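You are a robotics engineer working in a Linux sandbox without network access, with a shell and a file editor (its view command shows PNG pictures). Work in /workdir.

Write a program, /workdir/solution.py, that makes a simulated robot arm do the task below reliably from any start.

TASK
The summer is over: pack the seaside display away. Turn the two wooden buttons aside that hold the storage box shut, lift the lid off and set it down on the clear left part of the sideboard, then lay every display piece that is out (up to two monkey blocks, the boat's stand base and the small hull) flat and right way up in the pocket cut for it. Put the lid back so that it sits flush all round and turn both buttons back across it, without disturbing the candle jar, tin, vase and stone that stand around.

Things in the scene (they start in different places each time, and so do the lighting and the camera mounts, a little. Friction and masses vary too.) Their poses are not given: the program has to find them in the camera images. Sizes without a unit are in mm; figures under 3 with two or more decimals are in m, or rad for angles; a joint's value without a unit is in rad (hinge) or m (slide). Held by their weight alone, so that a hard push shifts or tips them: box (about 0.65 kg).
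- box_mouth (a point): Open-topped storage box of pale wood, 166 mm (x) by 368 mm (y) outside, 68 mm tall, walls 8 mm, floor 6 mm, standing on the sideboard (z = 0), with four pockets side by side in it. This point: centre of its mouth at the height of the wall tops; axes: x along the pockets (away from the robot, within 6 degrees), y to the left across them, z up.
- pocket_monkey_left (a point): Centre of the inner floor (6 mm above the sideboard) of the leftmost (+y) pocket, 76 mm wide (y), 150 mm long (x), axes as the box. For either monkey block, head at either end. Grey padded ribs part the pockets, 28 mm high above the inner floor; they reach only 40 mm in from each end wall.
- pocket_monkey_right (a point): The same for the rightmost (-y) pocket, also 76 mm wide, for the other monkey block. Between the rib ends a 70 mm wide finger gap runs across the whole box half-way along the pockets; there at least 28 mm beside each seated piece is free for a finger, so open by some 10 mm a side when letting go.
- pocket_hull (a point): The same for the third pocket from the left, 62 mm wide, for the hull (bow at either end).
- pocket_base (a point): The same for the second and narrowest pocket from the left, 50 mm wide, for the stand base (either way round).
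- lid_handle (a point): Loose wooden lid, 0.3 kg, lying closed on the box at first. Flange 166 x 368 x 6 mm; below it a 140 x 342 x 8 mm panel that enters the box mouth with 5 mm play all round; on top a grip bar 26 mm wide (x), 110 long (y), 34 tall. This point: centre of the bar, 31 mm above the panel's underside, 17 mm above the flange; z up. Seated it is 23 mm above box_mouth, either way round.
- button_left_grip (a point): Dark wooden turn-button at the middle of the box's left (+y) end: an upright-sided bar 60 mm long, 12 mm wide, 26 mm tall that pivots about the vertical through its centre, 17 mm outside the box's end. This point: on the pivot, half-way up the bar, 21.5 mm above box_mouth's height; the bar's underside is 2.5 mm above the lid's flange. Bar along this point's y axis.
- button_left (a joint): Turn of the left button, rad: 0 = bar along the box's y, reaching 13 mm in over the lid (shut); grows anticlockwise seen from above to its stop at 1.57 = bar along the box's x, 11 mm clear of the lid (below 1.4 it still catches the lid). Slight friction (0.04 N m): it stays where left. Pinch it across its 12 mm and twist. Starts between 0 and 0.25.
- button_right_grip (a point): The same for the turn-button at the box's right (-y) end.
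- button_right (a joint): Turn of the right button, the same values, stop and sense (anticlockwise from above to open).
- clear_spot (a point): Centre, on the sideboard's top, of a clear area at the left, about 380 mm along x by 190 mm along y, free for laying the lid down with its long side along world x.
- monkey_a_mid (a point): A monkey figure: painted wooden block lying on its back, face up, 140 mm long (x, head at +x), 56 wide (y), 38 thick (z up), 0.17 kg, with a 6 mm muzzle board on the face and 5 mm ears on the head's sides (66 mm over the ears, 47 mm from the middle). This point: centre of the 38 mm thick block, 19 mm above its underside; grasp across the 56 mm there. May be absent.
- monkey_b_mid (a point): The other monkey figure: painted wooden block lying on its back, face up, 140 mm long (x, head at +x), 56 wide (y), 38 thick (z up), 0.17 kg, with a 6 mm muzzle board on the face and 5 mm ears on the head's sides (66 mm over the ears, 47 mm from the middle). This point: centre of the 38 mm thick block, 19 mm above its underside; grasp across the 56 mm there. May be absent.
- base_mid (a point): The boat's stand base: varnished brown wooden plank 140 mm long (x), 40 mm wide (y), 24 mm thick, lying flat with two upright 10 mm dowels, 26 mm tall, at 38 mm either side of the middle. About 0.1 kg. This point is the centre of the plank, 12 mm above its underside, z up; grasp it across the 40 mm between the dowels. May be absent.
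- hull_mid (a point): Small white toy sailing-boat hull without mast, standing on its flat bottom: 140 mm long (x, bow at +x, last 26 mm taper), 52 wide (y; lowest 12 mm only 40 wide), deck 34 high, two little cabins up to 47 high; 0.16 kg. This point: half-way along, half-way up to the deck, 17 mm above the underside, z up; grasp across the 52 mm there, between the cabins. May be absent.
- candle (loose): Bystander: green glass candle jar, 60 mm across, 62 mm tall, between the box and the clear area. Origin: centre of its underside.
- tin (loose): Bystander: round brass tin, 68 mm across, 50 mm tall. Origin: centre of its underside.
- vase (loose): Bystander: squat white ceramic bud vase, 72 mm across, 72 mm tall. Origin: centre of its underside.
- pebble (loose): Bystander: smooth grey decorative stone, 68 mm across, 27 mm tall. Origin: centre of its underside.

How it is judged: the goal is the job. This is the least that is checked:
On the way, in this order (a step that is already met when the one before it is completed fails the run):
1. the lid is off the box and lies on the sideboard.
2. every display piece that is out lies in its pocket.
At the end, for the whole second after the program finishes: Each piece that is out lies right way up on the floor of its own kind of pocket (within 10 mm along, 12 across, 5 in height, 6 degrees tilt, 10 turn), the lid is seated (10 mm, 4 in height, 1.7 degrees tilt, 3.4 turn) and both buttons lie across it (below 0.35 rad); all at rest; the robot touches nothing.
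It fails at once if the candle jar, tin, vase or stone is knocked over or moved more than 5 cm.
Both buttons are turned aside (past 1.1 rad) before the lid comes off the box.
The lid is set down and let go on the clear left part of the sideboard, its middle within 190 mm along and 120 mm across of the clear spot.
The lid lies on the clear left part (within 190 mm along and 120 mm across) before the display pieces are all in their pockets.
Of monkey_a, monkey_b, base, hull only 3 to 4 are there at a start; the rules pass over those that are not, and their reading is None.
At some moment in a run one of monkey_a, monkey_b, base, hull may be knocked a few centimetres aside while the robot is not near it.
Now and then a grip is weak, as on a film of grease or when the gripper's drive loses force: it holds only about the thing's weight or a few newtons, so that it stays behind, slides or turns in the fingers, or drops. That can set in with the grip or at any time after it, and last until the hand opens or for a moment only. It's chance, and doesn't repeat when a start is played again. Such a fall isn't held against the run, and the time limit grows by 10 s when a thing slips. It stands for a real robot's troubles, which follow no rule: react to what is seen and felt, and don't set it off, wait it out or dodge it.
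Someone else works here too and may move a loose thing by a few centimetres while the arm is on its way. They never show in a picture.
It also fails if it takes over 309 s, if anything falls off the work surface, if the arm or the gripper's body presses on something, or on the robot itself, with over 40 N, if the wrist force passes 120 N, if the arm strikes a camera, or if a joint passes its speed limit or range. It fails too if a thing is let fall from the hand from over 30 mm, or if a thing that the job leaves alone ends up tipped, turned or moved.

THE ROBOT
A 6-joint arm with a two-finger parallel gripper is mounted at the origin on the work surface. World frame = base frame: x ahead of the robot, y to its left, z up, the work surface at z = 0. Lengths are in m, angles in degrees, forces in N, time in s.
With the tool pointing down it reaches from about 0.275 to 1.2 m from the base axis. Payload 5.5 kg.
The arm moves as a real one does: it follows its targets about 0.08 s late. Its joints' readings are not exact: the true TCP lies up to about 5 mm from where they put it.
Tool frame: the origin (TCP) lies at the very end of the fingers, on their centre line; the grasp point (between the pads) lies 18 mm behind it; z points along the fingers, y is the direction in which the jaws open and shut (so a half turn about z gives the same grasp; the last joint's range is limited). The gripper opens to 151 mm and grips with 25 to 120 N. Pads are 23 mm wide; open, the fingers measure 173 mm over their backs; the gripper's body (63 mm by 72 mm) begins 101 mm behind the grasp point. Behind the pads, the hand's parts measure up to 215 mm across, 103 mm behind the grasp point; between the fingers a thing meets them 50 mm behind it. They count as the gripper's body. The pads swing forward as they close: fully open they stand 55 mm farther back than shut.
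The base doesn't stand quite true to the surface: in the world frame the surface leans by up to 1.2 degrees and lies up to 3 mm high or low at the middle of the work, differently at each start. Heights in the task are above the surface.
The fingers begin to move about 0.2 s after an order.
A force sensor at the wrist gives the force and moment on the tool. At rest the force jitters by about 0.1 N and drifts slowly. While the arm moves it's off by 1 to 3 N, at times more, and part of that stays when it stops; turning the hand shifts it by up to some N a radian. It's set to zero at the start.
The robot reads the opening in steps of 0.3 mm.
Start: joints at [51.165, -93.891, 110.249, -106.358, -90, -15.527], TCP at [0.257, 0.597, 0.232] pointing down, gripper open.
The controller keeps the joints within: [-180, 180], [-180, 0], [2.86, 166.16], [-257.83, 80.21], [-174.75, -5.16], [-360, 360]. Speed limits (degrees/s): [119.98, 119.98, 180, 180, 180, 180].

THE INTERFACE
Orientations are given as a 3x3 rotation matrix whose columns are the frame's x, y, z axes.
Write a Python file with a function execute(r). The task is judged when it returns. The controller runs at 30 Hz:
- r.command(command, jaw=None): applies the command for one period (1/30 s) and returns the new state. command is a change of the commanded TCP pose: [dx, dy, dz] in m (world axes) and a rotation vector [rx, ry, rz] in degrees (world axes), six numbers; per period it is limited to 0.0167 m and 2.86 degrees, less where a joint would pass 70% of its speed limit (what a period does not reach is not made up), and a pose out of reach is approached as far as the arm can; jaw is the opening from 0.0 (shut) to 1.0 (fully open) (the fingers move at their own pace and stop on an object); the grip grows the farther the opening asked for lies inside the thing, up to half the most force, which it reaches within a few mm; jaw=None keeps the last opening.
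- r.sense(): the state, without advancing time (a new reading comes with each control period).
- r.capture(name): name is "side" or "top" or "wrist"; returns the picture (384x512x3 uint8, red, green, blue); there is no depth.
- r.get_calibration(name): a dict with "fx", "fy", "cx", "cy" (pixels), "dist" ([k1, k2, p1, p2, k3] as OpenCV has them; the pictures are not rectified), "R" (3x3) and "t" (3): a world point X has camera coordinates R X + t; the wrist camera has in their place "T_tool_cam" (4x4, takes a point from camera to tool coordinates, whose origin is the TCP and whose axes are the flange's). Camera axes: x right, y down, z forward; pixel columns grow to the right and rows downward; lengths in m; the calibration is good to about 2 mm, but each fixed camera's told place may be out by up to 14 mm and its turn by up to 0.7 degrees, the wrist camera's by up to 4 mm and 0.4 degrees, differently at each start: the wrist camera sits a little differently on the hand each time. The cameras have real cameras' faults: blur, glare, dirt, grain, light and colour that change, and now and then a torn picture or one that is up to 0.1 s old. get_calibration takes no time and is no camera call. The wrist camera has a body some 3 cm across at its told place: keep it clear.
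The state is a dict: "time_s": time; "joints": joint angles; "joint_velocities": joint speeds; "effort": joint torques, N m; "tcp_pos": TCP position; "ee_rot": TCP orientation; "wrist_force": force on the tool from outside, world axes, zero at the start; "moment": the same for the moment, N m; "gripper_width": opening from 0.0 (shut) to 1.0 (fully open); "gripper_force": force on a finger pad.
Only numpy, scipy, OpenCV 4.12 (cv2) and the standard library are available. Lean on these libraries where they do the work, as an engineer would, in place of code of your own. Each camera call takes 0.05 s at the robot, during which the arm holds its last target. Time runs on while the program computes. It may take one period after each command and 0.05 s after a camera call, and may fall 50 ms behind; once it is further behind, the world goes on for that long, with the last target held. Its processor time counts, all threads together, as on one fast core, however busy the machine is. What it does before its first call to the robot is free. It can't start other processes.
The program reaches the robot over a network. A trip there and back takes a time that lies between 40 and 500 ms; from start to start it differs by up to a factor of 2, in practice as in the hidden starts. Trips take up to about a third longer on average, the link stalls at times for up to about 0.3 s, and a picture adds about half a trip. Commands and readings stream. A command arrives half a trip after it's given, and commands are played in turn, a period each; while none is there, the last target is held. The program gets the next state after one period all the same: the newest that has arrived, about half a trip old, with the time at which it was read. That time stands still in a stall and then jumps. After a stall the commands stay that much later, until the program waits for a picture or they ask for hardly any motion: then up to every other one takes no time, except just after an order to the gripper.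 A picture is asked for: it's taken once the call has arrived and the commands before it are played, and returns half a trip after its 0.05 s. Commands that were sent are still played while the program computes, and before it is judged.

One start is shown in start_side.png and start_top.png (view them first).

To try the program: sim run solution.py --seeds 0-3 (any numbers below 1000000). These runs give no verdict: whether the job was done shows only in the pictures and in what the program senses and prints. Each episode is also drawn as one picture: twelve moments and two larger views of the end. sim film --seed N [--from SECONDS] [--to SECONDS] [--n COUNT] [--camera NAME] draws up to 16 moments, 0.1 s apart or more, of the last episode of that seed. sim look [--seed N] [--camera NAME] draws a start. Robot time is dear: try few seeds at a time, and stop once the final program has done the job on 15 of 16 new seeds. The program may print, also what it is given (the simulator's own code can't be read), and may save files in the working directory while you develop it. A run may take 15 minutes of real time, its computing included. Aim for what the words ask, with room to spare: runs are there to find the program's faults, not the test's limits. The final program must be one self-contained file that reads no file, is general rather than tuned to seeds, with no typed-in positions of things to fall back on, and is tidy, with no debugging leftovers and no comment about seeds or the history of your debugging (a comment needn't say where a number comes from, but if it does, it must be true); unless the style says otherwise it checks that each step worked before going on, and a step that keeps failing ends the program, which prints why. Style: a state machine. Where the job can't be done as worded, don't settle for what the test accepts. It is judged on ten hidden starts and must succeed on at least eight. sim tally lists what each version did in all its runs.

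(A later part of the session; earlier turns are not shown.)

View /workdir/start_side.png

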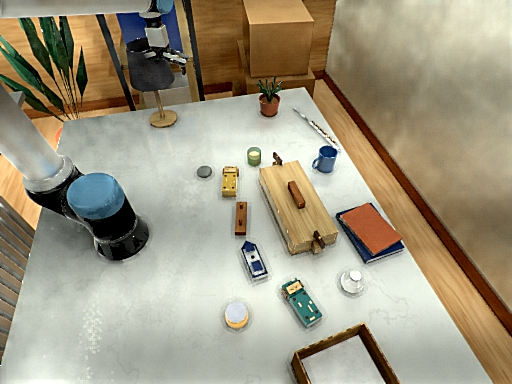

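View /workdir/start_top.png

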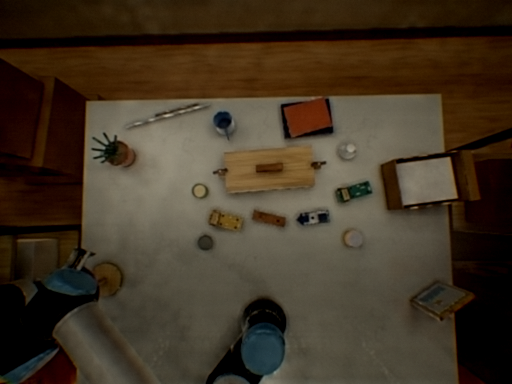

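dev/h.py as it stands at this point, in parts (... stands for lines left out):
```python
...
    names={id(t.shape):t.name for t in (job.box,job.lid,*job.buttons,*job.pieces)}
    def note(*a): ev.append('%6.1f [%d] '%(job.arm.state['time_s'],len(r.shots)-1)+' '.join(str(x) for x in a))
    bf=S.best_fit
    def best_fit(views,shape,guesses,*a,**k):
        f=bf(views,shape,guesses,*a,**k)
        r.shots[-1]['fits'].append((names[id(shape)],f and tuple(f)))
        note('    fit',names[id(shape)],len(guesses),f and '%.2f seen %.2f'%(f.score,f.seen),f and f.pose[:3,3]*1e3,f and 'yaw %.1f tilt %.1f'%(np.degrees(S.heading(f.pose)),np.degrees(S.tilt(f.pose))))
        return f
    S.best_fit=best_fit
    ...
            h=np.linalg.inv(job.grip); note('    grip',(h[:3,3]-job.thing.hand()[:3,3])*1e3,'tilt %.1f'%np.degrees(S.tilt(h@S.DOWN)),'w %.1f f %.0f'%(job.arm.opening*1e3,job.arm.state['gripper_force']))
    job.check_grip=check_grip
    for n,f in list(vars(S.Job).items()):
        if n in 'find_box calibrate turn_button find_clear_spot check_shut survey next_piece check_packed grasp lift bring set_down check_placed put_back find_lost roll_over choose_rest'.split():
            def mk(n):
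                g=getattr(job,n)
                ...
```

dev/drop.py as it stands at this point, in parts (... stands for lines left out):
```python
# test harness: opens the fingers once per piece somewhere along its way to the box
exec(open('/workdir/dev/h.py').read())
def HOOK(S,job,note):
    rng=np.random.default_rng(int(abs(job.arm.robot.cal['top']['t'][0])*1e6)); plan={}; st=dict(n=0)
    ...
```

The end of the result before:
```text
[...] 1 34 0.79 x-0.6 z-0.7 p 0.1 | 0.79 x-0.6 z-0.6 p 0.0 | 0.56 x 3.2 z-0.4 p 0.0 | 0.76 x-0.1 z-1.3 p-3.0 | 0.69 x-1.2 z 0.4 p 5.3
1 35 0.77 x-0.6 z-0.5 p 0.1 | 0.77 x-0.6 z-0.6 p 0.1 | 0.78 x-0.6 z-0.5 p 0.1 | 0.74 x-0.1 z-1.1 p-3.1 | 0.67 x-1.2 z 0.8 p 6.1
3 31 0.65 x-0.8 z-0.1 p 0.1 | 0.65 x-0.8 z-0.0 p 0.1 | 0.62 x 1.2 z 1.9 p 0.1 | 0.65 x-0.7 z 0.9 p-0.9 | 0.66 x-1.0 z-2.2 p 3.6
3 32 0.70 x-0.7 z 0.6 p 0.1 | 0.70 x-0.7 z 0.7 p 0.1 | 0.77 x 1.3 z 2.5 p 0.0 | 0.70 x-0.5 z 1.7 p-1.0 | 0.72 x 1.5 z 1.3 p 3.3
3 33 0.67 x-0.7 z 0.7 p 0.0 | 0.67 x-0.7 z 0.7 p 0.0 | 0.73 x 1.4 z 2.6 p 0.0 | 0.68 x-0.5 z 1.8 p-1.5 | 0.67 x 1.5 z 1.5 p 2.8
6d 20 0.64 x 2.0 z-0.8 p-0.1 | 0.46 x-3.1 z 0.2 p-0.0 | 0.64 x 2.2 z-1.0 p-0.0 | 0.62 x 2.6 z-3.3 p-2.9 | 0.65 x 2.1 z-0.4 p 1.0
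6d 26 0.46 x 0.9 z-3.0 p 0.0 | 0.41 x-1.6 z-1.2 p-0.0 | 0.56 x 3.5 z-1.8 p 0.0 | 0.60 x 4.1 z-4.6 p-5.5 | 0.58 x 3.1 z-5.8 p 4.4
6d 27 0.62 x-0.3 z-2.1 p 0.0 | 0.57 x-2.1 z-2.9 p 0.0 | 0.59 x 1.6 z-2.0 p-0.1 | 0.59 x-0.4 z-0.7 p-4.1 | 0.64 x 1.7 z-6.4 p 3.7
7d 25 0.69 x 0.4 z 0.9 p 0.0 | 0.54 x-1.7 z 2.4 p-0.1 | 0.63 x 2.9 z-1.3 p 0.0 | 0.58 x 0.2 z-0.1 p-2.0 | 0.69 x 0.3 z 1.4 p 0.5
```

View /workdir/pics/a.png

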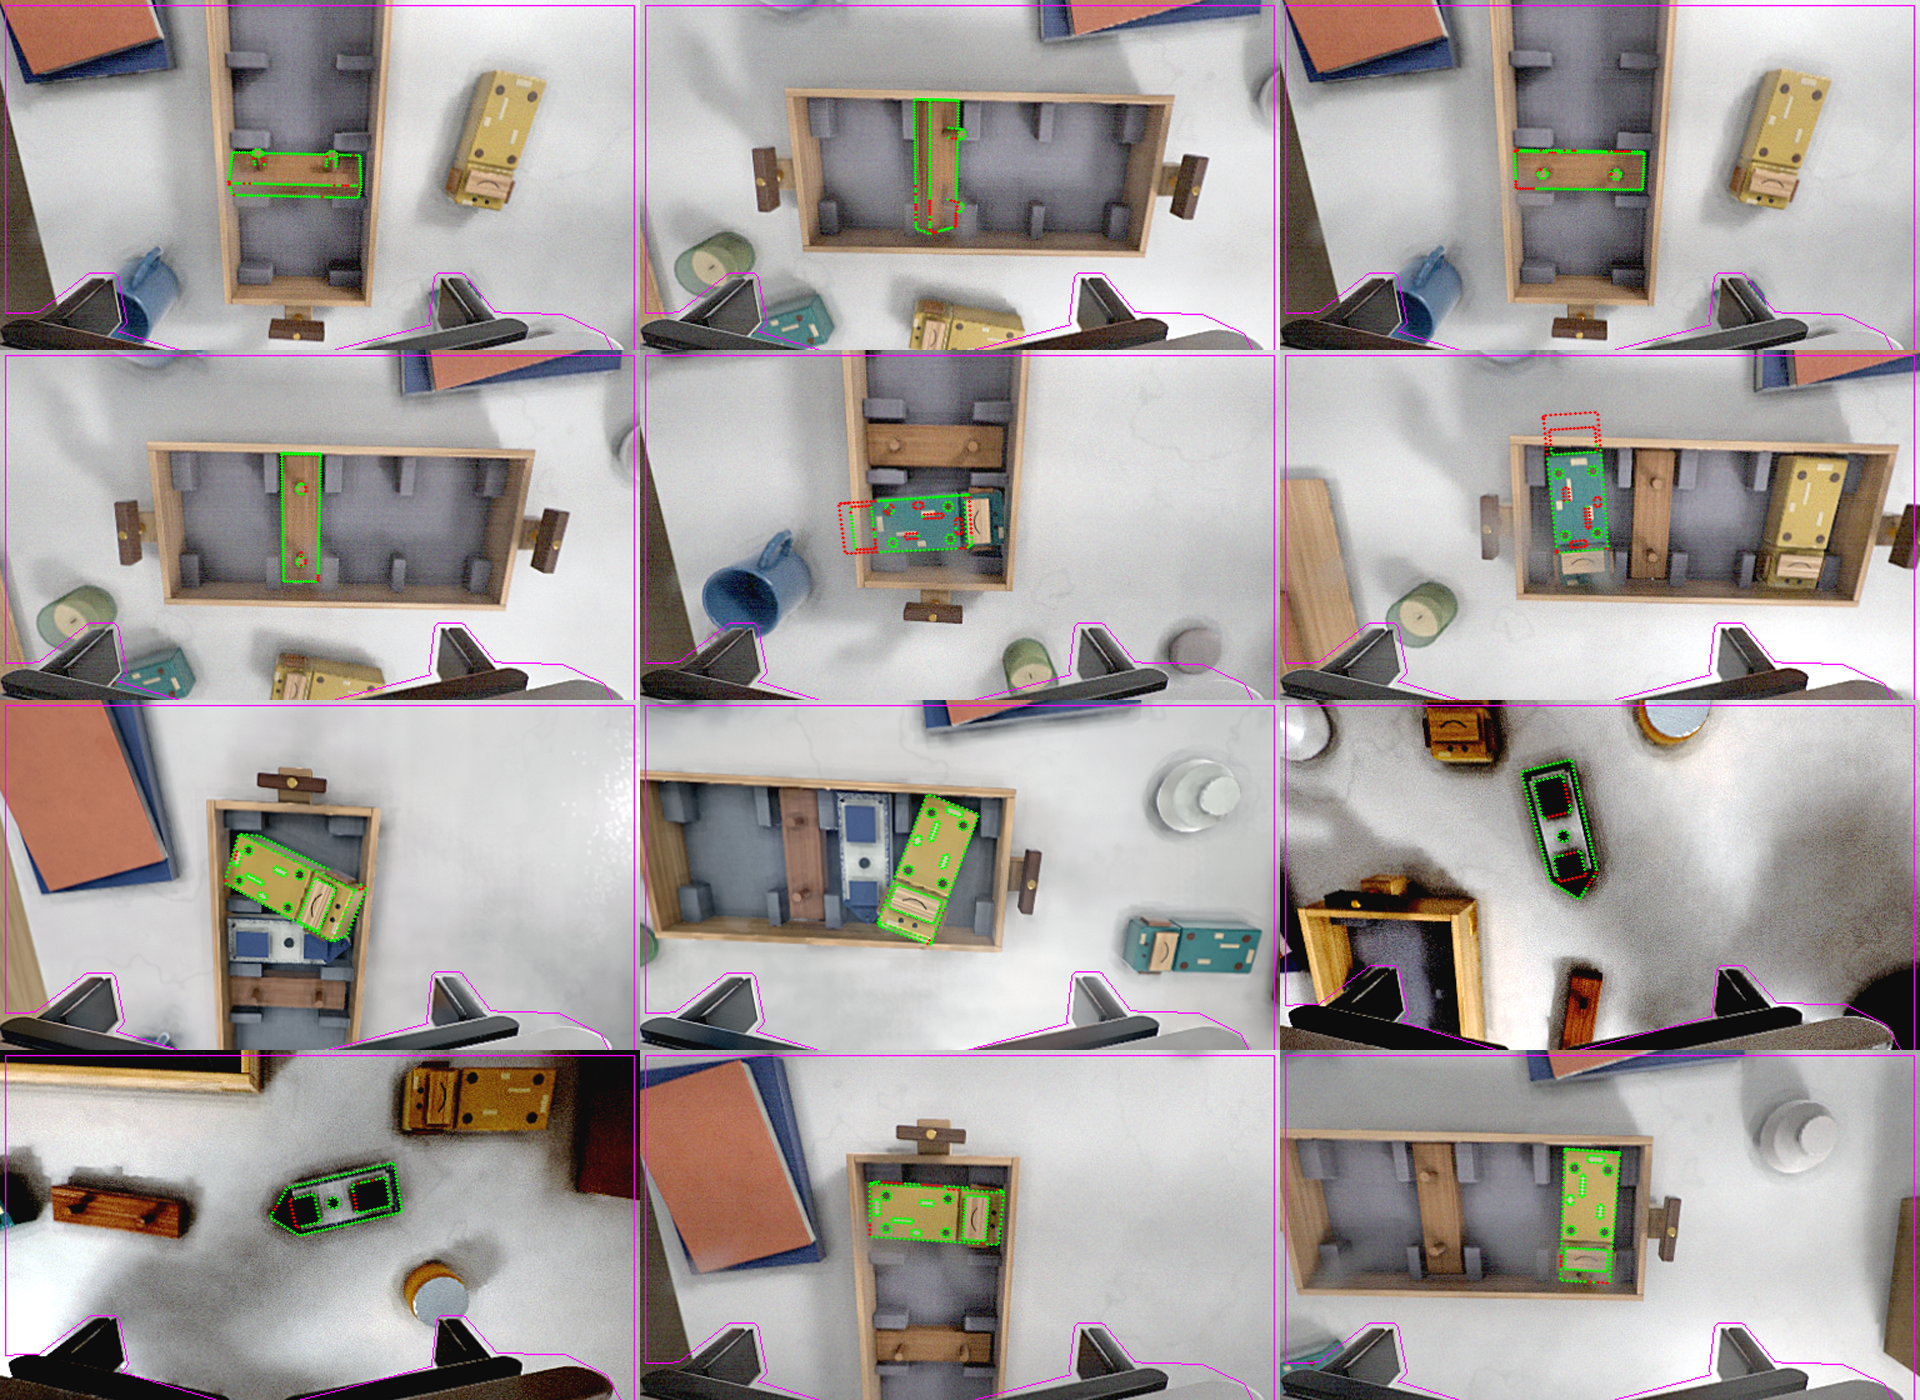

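```bash
cd /workdir/dev; python3 - <<'E'
from ed import Ed
e=Ed()
# ---- shapes
e.rep("from collections import Counter, namedtuple\n","from collections import Counter, namedtuple\nfrom copy import copy\n")
e.rep("def __init__(self, level, paint=(), hues=None, tolerance=1.0):","def __init__(self, level, paint=(), hues=None, symmetric=True, tolerance=1.0):")
e.rep("        self.tolerance = tolerance  ","        self.yaws = np.arange(0, 180 if symmetric else 360, 6) * DEG    # that look different\n        self.tolerance = tolerance  ")
e.rep("[38]), hues)","[38]), hues, False)")
e.rep("(195, 290))","(195, 290), False)")
e.rep('''    shape.solid(-70, 44, -26, 26, 0, 34)
    shape.solid(44, 60, -10, 10, 0, 34)
''','''    shape.solid(-70, 44, -26, 26, 12, 34)
    shape.solid(-70, 44, -20, 20, 0, 12)
    shape.solid(44, 60, -10, 10, 0, 34)
    for side in (-1, 1):
        shape.edge((-70, side * 26, 12), (44, side * 26, 12), 0.2, step=6)
        shape.edge((-70, side * 26, 12), (-70, side * 26, 34), 0.2)
        shape.edge((-70, side * 20, 0), (44, side * 20, 0), 0.2, step=6)
''')
e.rep('''    def hides(self''','''    def rolled(self, T, level):
        """This shape after the quarter turn T, which brings its main outline to `level`."""
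        shape, R = copy(self), T[:3, :3].T
        shape.level = level
        shape.points, shape.solids = apply(T, self.points), np.sort(apply(T, self.solids), axis=1)
        shape.tangents, shape.faces = self.tangents @ R, self.faces @ R
        shape.paint = self.paint * [1, 0.4, 0] + [0, 0, level]
        shape.yaws = np.arange(0, 360, 6) * DEG
        return shape

    def hides(self''')
e.rep('''        return np.mean((saturation > 0.05) & ((hue - low) % 360 <= high - low) | (value < 0.17)) > 0.55''','''        agrees = (saturation > 0.05) & ((hue - low) % 360 <= high - low)
        return np.mean(agrees | (value < 0.17)) > 0.55''')
e.rep("any(view.has_colour(shape, P) for P in both_ways([T]))","view.has_colour(shape, T)")
e.between("def best_fit(","def adjust(",'''def best_fit(views, shape, guesses, spread, others=(), least_seen=0.2, capture=3.0):
    """The best convincing fit that the guesses lead to, or None.  The first wins a close call."""
    fits = [fit(views, shape, guess, spread, others, capture) for guess in guesses]
    return max((f for f in fits if f.score > GOOD_FIT and f.seen > least_seen),
               key=lambda f: f.score + 0.03 * (f is fits[0]), default=None)


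def fit_askew(views, shape, guesses, others):
    """Like best_fit, for a thing that may lie steeply tilted and at any height."""
    def ranked(guesses, capture, rounds):
        fits = [fit(views, shape, guess, ASKEW, others, capture, rounds) for guess in guesses]
        return sorted((f for f in fits if f.seen > 0.3), key=lambda f: -f.score)

    middle = pose(z=0.6 * shape.level)
    fits = ranked(guesses, 4.0, 4)
    for turns in (product((0, 22, -22, 45, -45), (0, 14, -14, 28, -28), (0, 180)),
                  product((0, 10, -10), (0, 6, -6), [0])):
        if fits and fits[0].score < SURE_FIT:
            fits = fits[:2] + ranked([fits[0].pose @ middle @ twist([0, 0, 0, roll * DEG, pitch * DEG, 0])
                                      @ pose(yaw=yaw * DEG) @ inv(middle)
                                      for roll, pitch, yaw in turns], 4.0, 4)
        fits = ranked([f.pose for f in fits[:5]], 3.0, 6)
    return fits[0] if fits and fits[0].score > GOOD_FIT else None


''')
e.rep("FLAT = 3","SURE_FIT = 0.68                 # ... and the share that needs no second opinion\nFLAT = 3")
e.rep('''def wrap(''','''def roll(T):
    return np.arctan2(T[2, 1], T[2, 2])


def wrap(''')
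e.s=e.s.replace("roll * DEG, pitch * DEG, 0])\n                                      @ pose(yaw=yaw * DEG) @ inv(middle)\n                                      for roll, pitch, yaw in turns","a * DEG, b * DEG, 0])\n                                      @ pose(yaw=c * DEG) @ inv(middle) for a, b, c in turns")
# ---- arm
e.between("        T, rest = self.target, self.force\n","    def set_jaw",'''        self.settle()
        T, rest = self.target, self.force
        sag = self.pose[:3, 3] - T[:3, 3]
        for _ in range(int(3 * distance(T, goal) / speed / PERIOD) + 60):
            if norm(self.force - rest) > limit:
                T[:3, 3] = self.pose[:3, 3] - sag
                self.step(T)
                return False
            left = goal[:3, 3] - T[:3, 3]
            lag = norm(T[:3, 3] + sag - self.pose[:3, 3])
            if norm(left) < 1e-6 and lag < 1 * MM:
                break
            T[:3, 3] += left * min(1.0, np.clip(lead - lag, 0, speed * PERIOD) / (norm(left) + 1e-12))
            self.step(T)
        return distance(T, goal) < 1e-6

''')
e.between("# ------------------------------------------------------------------ the job",None,'''# ------------------------------------------------------------------ the job

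Grasp = namedtuple("Grasp", "hand opening shift grip")


class Thing:
    """Something to be gripped across its y axis.  Sizes are given in mm."""

    def __init__(self, name, shape, width=0, tip=0, span=(-16, 16), pocket=0):
        self.name, self.shape = name, shape
        self.width = width * MM
        self.tip = tip * MM         # height of the fingertips above its origin when gripped
        self.shifts = [shift * MM for shift in range(-48, 49, 8) if span[0] <= shift <= span[1]]
        self.pocket = pose(0, pocket * MM, FLOOR_HEIGHT)    # in the box's frame
        self.pose = None            # where it was last seen
        self.avoid = []             # shifts along it at which a finger found no room
        self.hemmed_in = False      # whether a neighbour keeps the fingers from its middle
        self.original = self        # for a piece on its side: the piece itself ...
        self.facing = 0             # ... and the sign of the y axis along which its top then faces

    def hand(self, shift=0.0, lift=0.0):
        """The hand's pose in this thing's frame when it is gripped."""
        return pose(shift, 0, self.tip + lift - retraction(self.width)) @ DOWN

    def on_side(self, facing):
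        """This piece lying on its side, as a thing of its own."""
        thickness = self.shape.level
        turn = twist([0, -facing * thickness / 2, self.width / 2, -facing * np.pi / 2, 0, 0])
        side = Thing(self.name + " on its side", self.shape.rolled(turn, self.width),
                     thickness / MM, self.width / MM - 16, (-8, 8))
        side.original, side.facing = self, facing
        if self.name == "hull":
            side.shape.hues = None  # its sides are white
        return side


class Setback(Exception):
    """A step did not work; `then` is the state that deals with it, by default the same one."""

    def __init__(self, why, then=None):
        super().__init__(why)
        self.then = then


class Job:
    """The state machine.  A state is a method that returns the next state, or None at the end.

    find_box, calibrate, turn_button (twice), find_clear_spot, [lid], survey,
    next_piece, [piece], ..., check_packed, [lid], turn_button (twice), check_shut,
    where [thing] is grasp, lift, bring, set_down, check_placed.
    A setback leads back to the same state or to put_back or find_lost.
    """

    def __init__(self, robot):
        self.box = Thing("box", box_shape())
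        self.lid = Thing("lid", lid_shape(), 26, 21)
        self.buttons = [Thing(side + " button", button_shape(), 12, 84) for side in ("right", "left")]
        self.pieces = [Thing("teal monkey", monkey_shape((130, 215)), 56, 12, (-48, 16), 116.5),
                       Thing("stand base", base_shape(), 40, 7, (-48, 48), 39.5),
                       Thing("hull", hull_shape(), 52, 11, (-48, 32), -34),
                       Thing("yellow monkey", monkey_shape((28, 75)), 56, 12, (-48, 16), -116.5)]
        self.round_things = [round_shapes(34, 14, DARK, 35, 27), round_shapes(30.5, 56, 0, 35, 72)]
        self.arm = Arm(robot)
        self.view = None            # the last picture that `see` took
        self.thing = self.box       # what is being worked on
        self.grip = None            # its pose in the tool frame while it is held
        self.picked = None          # where it lay before that
        self.turns = []             # buttons still to be turned, with their angles
        self.after_turns = None
        self.clear_spot = None
        self.places = []            # places on the table from which a piece was easily gripped
        self.packed = []
        self.surveys = 0
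        self.closing = False        # True once all the pieces are in
        self.setbacks = Counter()

    def run(self):
        state = self.find_box
        while state:
            try:
                state = state()
            except Setback as setback:
                step = f"{state.__name__} ({self.thing.name})"
                print(f"{self.arm.state['time_s']:.0f} s: {step}: {setback}")
                self.setbacks[step] += 1
                if self.setbacks[step] >= MAX_SETBACKS:
                    print(f"Giving up: {step} keeps failing: {setback}")
                    return
                state = setback.then or state
        print(f"Packed {len(self.packed)} pieces and shut the box in {self.arm.state['time_s']:.0f} s.")

    # -------------------------------------------------------------- getting about and seeing

    def others(self, thing):
        """Shapes and poses of everything known except `thing`."""
        return [(other.shape, other.pose) for other in (self.box, self.lid, *self.buttons, *self.pieces)
                if other is not thing.original and other.pose is not None]

    def travel(self, goal, opening):
        """Take the empty hand to `goal`, over the top of everything unless it is very near."""
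        arm = self.arm
        start = arm.target
        near = (norm(goal[:2, 3] - start[:2, 3]) < 12 * MM
                and norm(rotvec(goal @ inv(start))) < 15 * DEG)
        if not near and start[2, 3] < TRAVEL_HEIGHT - 10 * MM:
            arm.move(at_height(start, TRAVEL_HEIGHT))
        arm.jaw = opening
        if not near and goal[2, 3] < TRAVEL_HEIGHT - 10 * MM:
            arm.move(at_height(goal, TRAVEL_HEIGHT))
        arm.move(goal)
        if abs(arm.opening - opening) > 1 * MM:
            arm.set_jaw(opening)

    def stand_over(self, point, height, yaw=0.0):
        """Bring `point` into the part of the wrist picture that the open hand leaves free."""
        back = 75 * MM - 0.15 * (height + 0.16)
        self.travel(pose(point[0], point[1], height, yaw) @ pose(-back) @ DOWN, FULL_OPENING)

    def look_at(self, point, height, yaw=0.0):
        self.stand_over(point, height, yaw)
        return self.arm.look()

    def see(self, locate):
        """Look from where the hand is until `locate(view)` succeeds; a picture may be torn."""
        for _ in range(2):
            self.view = self.arm.look()
            if locate(self.view):
                return True
        return False

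    def locate(self, thing, view, reach=80 * MM, turn=40 * DEG, spread=None):
        """Update a thing's pose from a view, allowing for a push; returns the fit or None."""
        last, flat = thing.pose, tilt(thing.pose) < FLAT
        guesses = [upright(last, last[2, 3]) if flat else last]
        guesses += search(view, thing.shape, last[:3, 3], (reach, reach),
                          heading(last) + np.linspace(-turn, turn, 21), 2)
        if spread is None:
            spread = LYING if flat else LEANING
        found = best_fit([view], thing.shape, guesses, spread, self.others(thing))
        if found:
            thing.pose = found.pose
        return found

    def locate_box(self, view):
        before = self.box.pose
        if not self.locate(self.box, view, 50 * MM, 10 * DEG):
            return False
        self.box.pose = upright(self.box.pose, self.box.pose[2, 3])
        for thing in (*self.buttons, *self.packed):
            thing.pose = self.box.pose @ inv(before) @ thing.pose
        return True

    def locate_button(self, button, views):
        guesses = search(views[0], button.shape, button.pose[:3, 3], (35 * MM, 35 * MM),
                         button.shape.yaws, 2)
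        found = best_fit(views, button.shape, [button.pose, *guesses], FIXED_HEIGHT)
        if found:
            button.pose = found.pose
        return found

    def locate_box_by_buttons(self, views):
        """Update the closed box's pose from the pivots of its buttons."""
        if not all(self.locate_button(button, views) for button in self.buttons):
            return False
        right, left = (button.pose[:3, 3] for button in self.buttons)
        across = left - right
        self.box.pose = pose(*(left + right) / 2, np.arctan2(-across[0], across[1]))
        return abs(norm(across) - 2 * PIVOT_Y) < 5 * MM

    def neighbours(self, thing, view):
        """Bodies and poses of the round bystanders that the view shows near a thing."""
        known, found = [(thing.shape, thing.pose), *self.others(thing)], []
        for ring, body in self.round_things:
            for T in search(view, ring, (*thing.pose[:2, 3], 0), (0.12, 0.12), [0], 5):
                middle = apply(T, np.array([[0, 0, 10 * MM]]))
                if min(shape.clearance(P, middle) for shape, P in known + found) > 24 * MM:
                    seen = fit([view], ring, T, FIXED_HEIGHT, known, 1.5)
                    if seen.score > 0.52 and seen.seen > 0.45:
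                        found.append((body, seen.pose))
        return found

    def button_angle(self, button):
        return wrap(heading(button.pose) - heading(self.box.pose) - np.pi / 2, np.pi, np.pi / 4)

    def destination(self, thing):
        if thing is not self.lid:
            return self.box.pose @ thing.pocket
        return self.box.pose @ pose(z=SEAT_HEIGHT, yaw=np.pi / 2) if self.closing else self.clear_spot

    def is_at(self, thing, goal):
        """Whether a thing lies at `goal`, either way round."""
        offset = inv(goal) @ thing.pose
        errors = [*np.abs(offset[:3, 3]) / MM, tilt(offset) / DEG, abs(wrap(heading(offset), np.pi)) / DEG]
        if thing is not self.lid:
            return np.less(errors, (8, 9, 7, 5, 7)).all()
        return np.less(errors, (7, 7, 2.8, 1.5, 2.5) if self.closing else (50, 40, 12, 3, 15)).all()

    def on_table(self, thing):
        """Whether a thing lies flat on the table, outside the box."""
        offset = np.abs(inv(self.box.pose) @ thing.pose)[:2, 3]
        return tilt(thing.pose) < FLAT and thing.pose[2, 3] < 10 * MM and (offset > (0.083, 0.184)).any()

    # -------------------------------------------------------------- gripping and carrying

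    def plan_grasp(self, thing, neighbours=()):
        """The grasp that leaves the fingers enough room and is nearest the thing's middle."""
        # The hand follows only so much of a thing's roll; the closing fingers square up the rest.
        rest = roll(thing.pose) - np.clip(roll(thing.pose), -20 * DEG, 20 * DEG)
        middle = pose(z=thing.shape.level / 2)
        squared = thing.pose @ middle @ twist([0, 0, 0, -rest, 0, 0]) @ inv(middle)
        width = thing.width * np.cos(rest) + thing.shape.level * abs(np.sin(rest))
        turn = pose(yaw=np.pi * (abs(wrap(heading(thing.pose) - EASY_HEADING)) > np.pi / 2))
        others = [(shape, T) for shape, T in (*self.others(thing), *neighbours)
                  if distance(T, thing.pose) < 0.3]

        def merit(option):
            shift, lift, gap = option
            points = apply(squared @ thing.hand(shift, lift), finger_points(width + 2 * gap))
            room = min([points[:, 2].min(), *(shape.clearance(T, points) for shape, T in others)])
            tried = sum(abs(shift - place) < 12 * MM for place in thing.avoid)
            return min(room, 4 * MM) - 0.04 * abs(shift) - 0.1 * lift + 0.15 * gap - 5 * MM * tried

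        lifts = [lift * MM for lift in (0, 6, 12) if thing.tip + lift * MM < thing.shape.top - 22 * MM]
        shift, lift, gap = max(product(thing.shifts, lifts or [0], (13 * MM, 9 * MM, 5 * MM)), key=merit)
        hand = thing.hand(shift, lift) @ turn
        return Grasp(squared @ hand, width + 2 * gap, shift, inv(hand))

    def aim(self):
        """Sight the thing from just above until it lies where expected; returns the grasp."""
        thing = self.thing
        # From a little way back the camera looks straight down on a piece and sees all round it.
        back = (0, 0) if thing is self.lid else (-40 * MM, -10 * MM)
        for _ in range(4):
            before, grasp = thing.pose, self.plan_grasp(thing)
            height = max(thing.shape.top + 25 * MM, 88 * MM - before[2, 3])
            along, _, down = grasp.grip[:3, 3] + [*back, -height]
            self.travel(grasp.hand @ pose(along, back[1], down), thing.width + 30 * MM)
            if not self.see(lambda view: self.locate(thing, view)):
                raise Setback("it is not where it was", self.find_lost)
            if (distance(thing.pose, before) < 15 * MM
                    and abs(wrap(heading(thing.pose) - heading(before), np.pi)) < 8 * DEG):
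                return self.plan_grasp(thing, self.neighbours(thing, self.view))
        raise Setback("cannot get a steady sight of it")

    def holding(self):
        return self.arm.opening > self.thing.width - 8 * MM

    def carry(self, hand):
        """Move with the thing in hand, watching the fingers and the wrist force."""
        arm, rest = self.arm, self.arm.force
        arrived = arm.move(hand, 0.25, 0.5, lambda: self.holding() and norm(arm.force - rest) < 20)
        self.thing.pose = arm.pose @ self.grip
        if not self.holding():
            raise Setback("it fell out of the hand", self.find_lost)
        if not arrived:
            arm.move(raised(arm.pose, 10 * MM))
            raise Setback("it bumped into something")

    def carry_over(self, hand):
        """Carry the thing up and across, to above where the hand's pose would be `hand`."""
        def clear(T):
            return raised(T, max(0.0, CARRY_HEIGHT - (T @ self.grip)[2, 3]))

        self.carry(clear(self.arm.target))
        self.carry(clear(hand))

    def hand_for(self, goal, height=0.0):
        """The hand's pose that holds the thing `height` above `goal`, the easier way round."""
        hands = [raised(goal, height) @ pose(yaw=turn) @ inv(self.grip) for turn in (0, np.pi)]
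        return min(hands, key=lambda hand: abs(wrap(heading(hand) - EASY_HEADING)))

    def locate_held(self, view):
        """Update the grip from a view, believing in a slip only if that fits clearly better."""
        arm, thing = self.arm, self.thing
        if not self.holding():
            raise Setback("it slipped out of the hand", self.find_lost)
        expected = arm.pose @ self.grip

        def attempt(shifts, sinks, pitches, spread, capture):
            guesses = [expected @ twist([x * MM, 0, -z * MM, 0, pitch * DEG, 0])
                       for x, z, pitch in product(shifts, sinks, pitches)]
            return best_fit([view], thing.shape, guesses, spread, (), 0.1, capture)

        fits = [attempt((0, -2, 2), [0], [0], HELD, 1.5), attempt([0], (0, 8), (-5, 5), SLIPPED, 3.0)]
        if max(f.score if f else 0 for f in fits) < 0.58:
            fits.append(attempt((0, -12, 12), (0, 16), (0, -12, 12, -24, 24), SLIPPED, 3.0))
        found = max(fits, key=lambda f: f.score + 0.06 * (f is fits[0]) if f else 0)
        if found:
            thing.pose, self.grip = found.pose, inv(arm.pose) @ found.pose
        return found

    def check_grip(self, also=lambda view: True):
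        """See that the thing sits in the hand well enough to be put in place."""
        if not self.see(lambda view: self.locate_held(view) and also(view)):
            raise Setback("cannot make out how it is held", self.put_back)
        hand = inv(self.grip)
        overlap = self.thing.shape.grip_top - hand[2, 3] - retraction(self.thing.width)
        if abs(hand[0, 3]) > OFF_CENTRE or overlap < 8 * MM or tilt(hand @ DOWN) > 7 * DEG:
            raise Setback("it does not sit squarely in the fingers", self.put_back)

    def let_go(self, gap=9 * MM):
        arm = self.arm
        self.thing.pose, self.grip = arm.pose @ self.grip, None
        arm.set_jaw(self.thing.width + 2 * gap)
        arm.move(arm.target @ pose(z=-70 * MM), 0.2)

    def free_place(self):
        """A nearby place on the table with room to put the held piece down and grip it again."""
        piece, others = self.thing, self.others(self.thing)

        def merit(place):
            room = min(shape.clearance(T, apply(place, piece.shape.points)) for shape, T in others)
            return min(room, 25 * MM) - 0.02 * distance(place, piece.pose)

        return max(self.places, key=merit, default=upright(self.picked, 0))

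    # -------------------------------------------------------------- states: the box

    def find_box(self):
        """Find the closed box with the fixed cameras and confirm it with the wrist camera."""
        self.box.pose = self.buttons[0].pose = self.buttons[1].pose = None
        shape, yaws, fits = self.lid.shape, np.pi / 2 + np.arange(-8, 9, 2) * DEG, []
        for name in ("top", "side"):
            view = self.arm.look_fixed(name)
            guesses = search(view, shape, (0.7, 0, SEAT_HEIGHT), (0.45, 0.6), yaws, 3)
            fits += [fit([view], shape, guess, FIXED_HEIGHT, capture=2.0) for guess in guesses]
        for candidate in sorted(fits, key=lambda f: -f.score)[:3]:
            self.lid.pose = candidate.pose
            if self.locate(self.lid, self.look_at(candidate.pose[:2, 3], 0.30), turn=10 * DEG):
                return self.calibrate
        raise Setback("the box is not to be seen")

    def calibrate(self):
        """View the lid from around to learn the camera's mount and the table's plane."""
        arm, lid = self.arm, self.lid
        views, hands = [], []
        for height, yaw in ((0.30, 0), (0.17, 0), (0.17, -np.pi), (0.26, -np.pi / 2)):
            self.stand_over(lid.pose[:2, 3], height, yaw)
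            if not self.see(lambda view: fit([view], lid.shape, lid.pose, LYING, capture=8.0).score > 0.55):
                raise Setback("the lid is not where it was", self.find_box)
            views.append(self.view)
            hands.append(arm.reading())
        T, mount, skew = adjust(views, hands, arm.mount, lid.shape, arm.table @ lid.pose)
        if min(rate([view], lid.shape, T).score for view in views) < GOOD_FIT:
            raise Setback("the views of the lid disagree", self.find_box)
        box = T @ pose(z=-SEAT_HEIGHT, yaw=-np.pi / 2)
        arm.mount, arm.skew, arm.table = mount, skew, box @ inv(upright(box, 0))
        for view in views:
            view.camera = inv(arm.table) @ view.camera
        lid.pose = inv(arm.table) @ T
        for button, side in zip(self.buttons, (-1, 1)):
            button.pose = upright(box, 0) @ pose(0, side * PIVOT_Y, 0, np.pi / 2)
        if not self.locate_box_by_buttons(views[:3]):
            raise Setback("the buttons are not to be seen", self.find_box)
        return self.turn(self.buttons, BUTTON_OPEN, self.find_clear_spot)

    def turn(self, buttons, angle, then):
        """The state that turns these buttons to `angle` and goes on with `then`."""
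        self.turns, self.after_turns = [(button, angle) for button in buttons], then
        return self.turn_button

    def turn_button(self):
        """Pinch the next button, twist it and see that it has turned."""
        if not self.turns:
            return self.after_turns
        arm = self.arm
        button, goal = self.turns[0]
        self.thing = button

        def hand(angle):
            return pose(*button.pose[:3, 3], heading(self.box.pose) + angle - np.pi / 2) @ button.hand()

        def inspect():
            self.travel(raised(hand(self.button_angle(button)), 45 * MM), 38 * MM)
            if not self.see(lambda view: self.locate_button(button, [view])):
                raise Setback("cannot make it out")
            return self.button_angle(button)

        angle = inspect()
        if abs(angle - goal) > 0.08:
            arm.move(raised(hand(angle), 24 * MM))
            if not arm.feel(hand(angle), 6):
                arm.move(raised(arm.pose, 30 * MM))
                raise Setback("a finger landed on something")
            arm.set_jaw(button.width - 6 * MM)
            force, torque = arm.force, arm.state["moment"][2]
            arm.move(hand(goal), watch=lambda: norm(arm.force - force) < 25
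                     and abs(arm.state["moment"][2] - torque) < 0.5)
            arm.settle()
            arm.set_jaw(30 * MM)
            button.pose = upright(arm.pose, button.pose[2, 3])
            if abs(inspect() - goal) > 0.08:
                raise Setback("it did not turn all the way")
        self.turns.pop(0)
        return self.turn_button

    def find_clear_spot(self):
        """Choose the middle of the free part of the table left of the box for the lid."""
        self.thing, cell = self.lid, 3 * MM
        centre = self.box.pose[:2, 3] + [-0.08, 0.43]
        taken, xs, ys = clutter(self.look_at(centre, 0.40, -np.pi / 2), centre, (0.34, 0.26), cell)
        footprint = np.ones((round(0.166 / cell), round(0.368 / cell)))
        taken = cv2.dilate(taken.astype(np.uint8), footprint, borderValue=1)
        room = cv2.distanceTransform(1 - taken, cv2.DIST_L2, 5) * cell
        if room.max() < 15 * MM:
            raise Setback("no room for the lid")
        spots = np.dstack(np.meshgrid(xs, ys))[room > min(0.8 * room.max(), 40 * MM)]
        self.clear_spot = pose(*spots[norm(spots - spots.mean(0), axis=1).argmin()])
        return self.grasp

    def check_shut(self):
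        """Last look at the lid and both buttons."""
        self.thing = self.lid
        self.stand_over(self.box.pose[:2, 3], 0.22)
        if not self.see(lambda view: self.locate(self.lid, view, spread=ASKEW)
                        and self.locate_box_by_buttons([view])):
            raise Setback("cannot make out the lid and the buttons")
        loose = [button for button in self.buttons if self.button_angle(button) > 0.25]
        if loose:
            raise Setback("a button is not across the lid", self.turn(loose, BUTTON_SHUT, self.check_shut))
        if not self.is_at(self.lid, self.destination(self.lid)):
            raise Setback("the lid is not seated")
        return None

    # -------------------------------------------------------------- states: the pieces

    def survey(self):
        """Look over the table around the box for the pieces that have not been seen yet."""
        self.thing = self.box
        self.surveys += 1
        for side in (0.12, -0.24) if self.surveys % 2 else (-0.32, 0.04):
            missing = [piece for piece in self.pieces if piece.pose is None]
            if not missing:
                break
            centre = apply(self.box.pose, np.array([-0.15, side, 0]))
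            view = self.look_at(centre, 0.30)
            for piece in missing:
                others = self.others(piece)
                guesses = [T for T in search(view, piece.shape, centre, (0.17, 0.36), piece.shape.yaws, 6)
                           if min(shape.clearance(P, apply(T, piece.shape.paint * [1, 1, 0.2]))
                                  for shape, P in others) > 0]
                found = best_fit([view], piece.shape, guesses, LYING, others, 0.3)
                if found and found.score < SURE_FIT:
                    piece.pose = found.pose
                    found = self.locate(piece, self.look_at(piece.pose[:2, 3], 0.15))
                piece.pose = found.pose if found and found.score > 0.57 else None
        if sum(piece.pose is not None for piece in self.pieces) < 3:
            raise Setback("fewer than three pieces are to be seen")
        return self.next_piece

    def next_piece(self):
        """Choose the nearest piece that is out; before closing, look once more for a fourth."""
        out = [piece for piece in self.pieces if piece.pose is not None and piece not in self.packed]
        if not out:
            return self.survey if len(self.packed) < 4 and self.surveys < 2 else self.check_packed
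        self.thing = min(out, key=lambda piece: (piece.hemmed_in, distance(piece.pose, self.arm.pose)))
        return self.grasp

    def check_packed(self):
        """See that every piece still lies in its pocket and the buttons are clear of the mouth."""
        self.thing = self.box
        self.stand_over(self.box.pose[:2, 3], 0.19)
        if not self.see(lambda view: self.locate_box(view)
                        and all(self.locate_button(button, [view]) for button in self.buttons)):
            raise Setback("cannot make out the box")
        for piece in self.packed:
            if not (self.locate(piece, self.view, 15 * MM, 10 * DEG)
                    and self.is_at(piece, self.destination(piece))):
                self.thing = piece
                self.packed.remove(piece)
                raise Setback("it is not in its pocket", self.find_lost)
        catching = [button for button in self.buttons if self.button_angle(button) < 1.42]
        if catching:
            raise Setback("a button is in the way", self.turn(catching, BUTTON_OPEN, self.check_packed))
        self.thing, self.closing = self.lid, True
        return self.grasp

    # -------------------------------------------------------------- states: moving a thing

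    def grasp(self):
        """Lower the open fingers around the thing by feel and close them."""
        arm, thing = self.arm, self.thing
        hand, opening, shift, grip = self.aim()
        first_time = not thing.hemmed_in
        thing.hemmed_in = abs(shift) > OFF_CENTRE
        if thing.hemmed_in and first_time and not self.places:
            return self.next_piece      # another piece first: its place will do for changing grip
        above = hand @ pose(z=(inv(hand) @ arm.target)[2, 3])
        arm.jaw = opening
        arm.move(above)
        arm.set_jaw(opening)
        if not arm.feel(hand, 5):
            arm.move(above)
            thing.avoid.append(shift)
            raise Setback("a finger landed on something")
        arm.set_jaw(thing.width - 15 * MM)
        if abs(arm.opening - thing.width) > 6 * MM or arm.state["gripper_force"] < 15:
            arm.set_jaw(opening)
            arm.move(above)
            raise Setback("the fingers did not get a firm hold",
                          None if tilt(thing.pose) < FLAT else self.find_lost)
        self.grip, self.picked, thing.avoid = grip, thing.pose, []
        if thing in self.pieces and not thing.hemmed_in and self.on_table(thing):
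            self.places.append(upright(thing.pose, thing.pose[2, 3]))
        return self.lift

    def lift(self):
        """Lift a little and see that the thing has come along."""
        self.carry(raised(self.arm.target, 20 * MM))
        self.check_grip()
        return self.tip_upright if self.thing.facing else self.bring

    def bring(self):
        """Carry the thing over everything to above its destination."""
        self.carry_over(self.hand_for(self.destination(self.thing)))
        return self.set_down

    def set_down(self):
        """Line the thing up by sight, lower it by feel and let go once it stands."""
        arm, thing = self.arm, self.thing
        for _ in range(4):
            if thing is self.lid:
                self.check_grip()
            else:
                self.check_grip(also=self.locate_box)
            goal = self.destination(thing)
            aimed, hand = arm.target, self.hand_for(goal, RIM_HEIGHT + 14 * MM - goal[2, 3])
            self.carry(at_height(hand, max(aimed[2, 3], hand[2, 3])))
            self.carry(hand)
            if distance(hand, aimed) < 2.5 * MM:
                break
        doubt = (12 if goal is self.clear_spot else 6) * MM     # in the height of what it lands on
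        if not arm.feel(self.hand_for(goal, doubt), 6):
            self.carry_over(arm.target)
            if goal is self.clear_spot:
                self.clear_spot = pose(y=20 * MM) @ goal        # the candle stands on the box's side
            if thing is self.lid and self.closing:
                raise Setback("it does not go in", self.put_back)
            raise Setback("it landed on something")
        arm.feel(self.hand_for(goal, -doubt), 4, 0.012, 2 * MM)
        self.let_go()
        return self.check_placed

    def check_placed(self):
        """See that the thing lies where it was meant to."""
        thing = self.thing
        if thing is self.lid:
            self.stand_over(thing.pose[:2, 3], 0.20 if self.closing else 0.28)
            seen = self.see(lambda view: self.locate(thing, view, 30 * MM, 10 * DEG, ASKEW))
        else:
            self.travel(at_height(self.arm.target, TRAVEL_HEIGHT), thing.width + 40 * MM)
            seen = self.see(lambda view: self.locate_box(view)
                            and self.locate(thing, view, 15 * MM, 10 * DEG))
        if not (seen and self.is_at(thing, self.destination(thing))):
            raise Setback("it does not lie as it should", self.find_lost)
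        return self.after_placing()

    def after_placing(self):
        """The state that follows once the thing lies at its destination."""
        if self.thing is not self.lid:
            self.packed.append(self.thing)
            return self.next_piece
        return self.turn(self.buttons[::-1], BUTTON_SHUT, self.check_shut) if self.closing else self.survey

    # -------------------------------------------------------------- states: recovery

    def put_back(self):
        """Set a badly held thing down, to grip it afresh."""
        arm, thing = self.arm, self.thing
        goal = upright(arm.pose @ self.grip, self.picked[2, 3])
        if distance(goal, self.picked) > 30 * MM or tilt(self.picked) > FLAT or thing.hemmed_in:
            goal = self.clear_spot if thing is self.lid else self.free_place()
            self.carry_over(self.hand_for(goal))
        arm.feel(at_height(arm.target, (goal @ thing.hand())[2, 3] - 5 * MM), 8)
        self.let_go()
        thing.pose = upright(thing.pose, goal[2, 3])
        return self.check_packed if goal is self.clear_spot and self.closing else self.grasp

    def find_lost(self):
        """Look from two sides for a thing that has fallen, has been moved or lies askew."""
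        last, thing = self.thing.pose[:2, 3], self.thing.original
        self.thing, self.grip = thing, None
        height = 0.24 + 0.05 * self.setbacks[f"find_lost ({thing.name})"]
        views = [self.look_at(last, height, yaw) for yaw in (-np.pi / 2, 0)]
        if thing is not self.lid and rate(views, self.box.shape, self.box.pose).seen > 0.8:
            self.locate_box(views[1])
        options = []
        for form in [thing] if thing is self.lid else [thing, thing.on_side(1), thing.on_side(-1)]:
            guesses = [T for z in (0, 30 * MM, 60 * MM) for T in
                       search(views[1], form.shape, (*last, z), [0.6 * height] * 2, form.shape.yaws, 3)]
            found = fit_askew(views, form.shape, guesses, self.others(thing))
            if found and tilt(found.pose) < 60 * DEG:
                options.append((found.score - 0.05 * tilt(found.pose), form, found.pose))
                if found.score > SURE_FIT:
                    break
        if not options:
            raise Setback("it is not to be seen")
        _, self.thing, self.thing.pose = max(options, key=lambda option: option[0])
        goal = self.destination(thing)
        if self.thing is thing and goal is not self.clear_spot and self.is_at(thing, goal):
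            return self.after_placing()
        return self.grasp

    def tip_upright(self):
        """Stand a piece that lay on its side on an edge, past its balance, and let it settle."""
        arm, thing = self.arm, self.thing
        place = self.free_place()
        # Its top is turned towards the robot, so that the hand leans away from it.
        goal = (pose(place[0, 3] - 15 * MM, place[1, 3], place[2, 3], thing.facing * np.pi / 2)
                @ twist([0, 0, 0, thing.facing * 52 * DEG, 0, 0]))
        hand = goal @ inv(self.grip)
        self.carry_over(hand)
        self.carry(raised(hand, 50 * MM))
        arm.feel(hand, 4)
        self.let_go(5 * MM)
        thing.pose = place
        return self.find_lost


def execute(r):
    Job(r).run()
''')
e.rep("ASKEW = np","LEANING = np.array([10 * MM, 10 * MM, 2 * MM, 1.5 * DEG, 1.5 * DEG, 5 * DEG])\nASKEW = np")
e.rep('''    def edge(self''','''    @property
    def top(self):
        return self.solids[:, 1, 2].max()

    @property
    def grip_top(self):
        """Height of the top at the middle, where the fingers go."""
        return self.solids[(self.solids[:, 0, 0] < 0) & (self.solids[:, 1, 0] > 0), 1, 2].max()

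    def edge(self''')
e.rep("if thing.tip + lift * MM < thing.shape.top - 22 * MM]","if thing.tip + lift * MM < thing.shape.grip_top - 10 * MM]")
e.rep("lifts or [0]","lifts")
e.rep('''            along, _, down = grasp.grip[:3, 3] + [*back, -height]
            self.travel(grasp.hand @ pose(along, back[1], down), thing.width + 30 * MM)
''','''            self.travel(grasp.hand @ pose(*(grasp.grip[:3, 3] + [*back, -height])), thing.width + 30 * MM)
''')
e.save()
E
sed -i 's/roll_over choose_rest/tip_upright/; s/names\[id(shape)\]/names.get(id(shape),"side")/g' h.py
python3 - <<'E'
s=open('/workdir/dev/h.py').read()
s=s.replace("    lk=job","""    fa=S.fit_askew
    def fit_askew(views,shape,guesses,others):
        f=fa(views,shape,guesses,others); r.shots[-1]['fits'].append((names.get(id(shape),'side'),f and tuple(f)))
        note('    askew',names.get(id(shape),'side'),len(guesses),f and '%.2f seen %.2f'%(f.score,f.seen),f and f.pose[:3,3]*1e3,f and S.Rotation.from_matrix(f.pose[:3,:3]).as_euler('ZYX',degrees=True)); return f
    S.fit_askew=fit_askew
    lk=job""")
open('/workdir/dev/h.py','w').write(s)
E
cat > side.py <<'E'
# test harness: lays each piece on its side once, to exercise the righting
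exec(open('/workdir/dev/h.py').read())
def HOOK(S,job,note):
    done=[]; bring=job.bring
    def b():
        t=job.thing
        if t in job.pieces and t not in done and len(done)<2:
            done.append(t); p=job.picked; sg=1 if len(done)==1 else -1
            hs=[S.pose(p[0,3]-.025,p[1,3],0,sg*np.pi/2)@S.twist([0,0,0,sg*72*S.DEG,0,0])@np.linalg.inv(job.grip)]
            job.carry_over(hs[0]); job.carry(S.raised(hs[0],t.width/2+.034)); job.arm.settle(); note('TIP',t.name)
            job.arm.set_jaw(t.width+.006); job.arm.move(job.arm.target@S.pose(z=-.05),.2); job.arm.move(S.raised(job.arm.target,.12))
            t.pose=p; raise S.Setback('tipped by the test',job.find_lost)
        return bring()
    b.__name__='bring'; job.bring=b
E
python3 -c "
import sys; sys.path.insert(0,'..'); import solution"
cd ..; (dev/run.sh 5 > /tmp/a.txt &  dev/run.sh 8-9 dev/side.py s > /tmp/b.txt & dev/run.sh 1 > /tmp/c.txt; wait); cat /tmp/a.txt /tmp/c.txt /tmp/b.txt
```

```text
seed 5: ran (158.04 s, 9.42 s of it while the program computed)
  peaks (forces smoothed over 0.04 s; joint_speed as a share of its limit): {'wrist_N': 27.17, 'joint_speed': 0.56}; upsets: ['hull knocked at 69.9 s']
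  printed:
    76 s: lift (stand base): it bumped into something
    Packed 4 pieces and shut the box in 156 s.
seed 5 drawn, picture: /workdir/pics/film_19_5.png
1 run
seed 1: ran (167.57 s, 9.27 s of it while the program computed)
  peaks (forces smoothed over 0.04 s; joint_speed as a share of its limit): {'wrist_N': 24.34, 'joint_speed': 0.55}; upsets: ['base knocked at 41.4 s']
  printed:
    77 s: lift (stand base): it does not sit squarely in the fingers
    Packed 3 pieces and shut the box in 166 s.
seed 1 drawn, picture: /workdir/pics/film_18_1.png
1 run
seed 8: ran (227.94 s, 16.68 s of it while the program computed)
  peaks (forces smoothed over 0.04 s; joint_speed as a share of its limit): {'wrist_N': 51.28, 'joint_speed': 0.56}; upsets: ['hull knocked at 16.1 s', 'monkey_b was moved 16 mm at 95.4 s']
  printed:
    33 s: lift (lid): it does not sit squarely in the fingers
    70 s: bring (hull): tipped by the test
    109 s: bring (stand base): tipped by the test
    126 s: lift (stand base on its side): it does not sit squarely in the fingers
    Packed 3 pieces and shut the box in 226 s.
seed 9: ran (182.14 s, 10.57 s of it while the program computed)
  peaks (forces smoothed over 0.04 s; joint_speed as a share of its limit): {'wrist_N': 19.47, 'joint_speed': 0.55}; upsets: ['monkey_a was moved 22 mm at 13.5 s', 'hull knocked at 40.5 s']
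  printed:
    61 s: bring (teal monkey): tipped by the test
    99 s: bring (hull): tipped by the test
    Packed 3 pieces and shut the box in 180 s.
seed 8 drawn, picture: /workdir/pics/film_21_8.png
seed 9 drawn, picture: /workdir/pics/film_21_9.png
2 run
```

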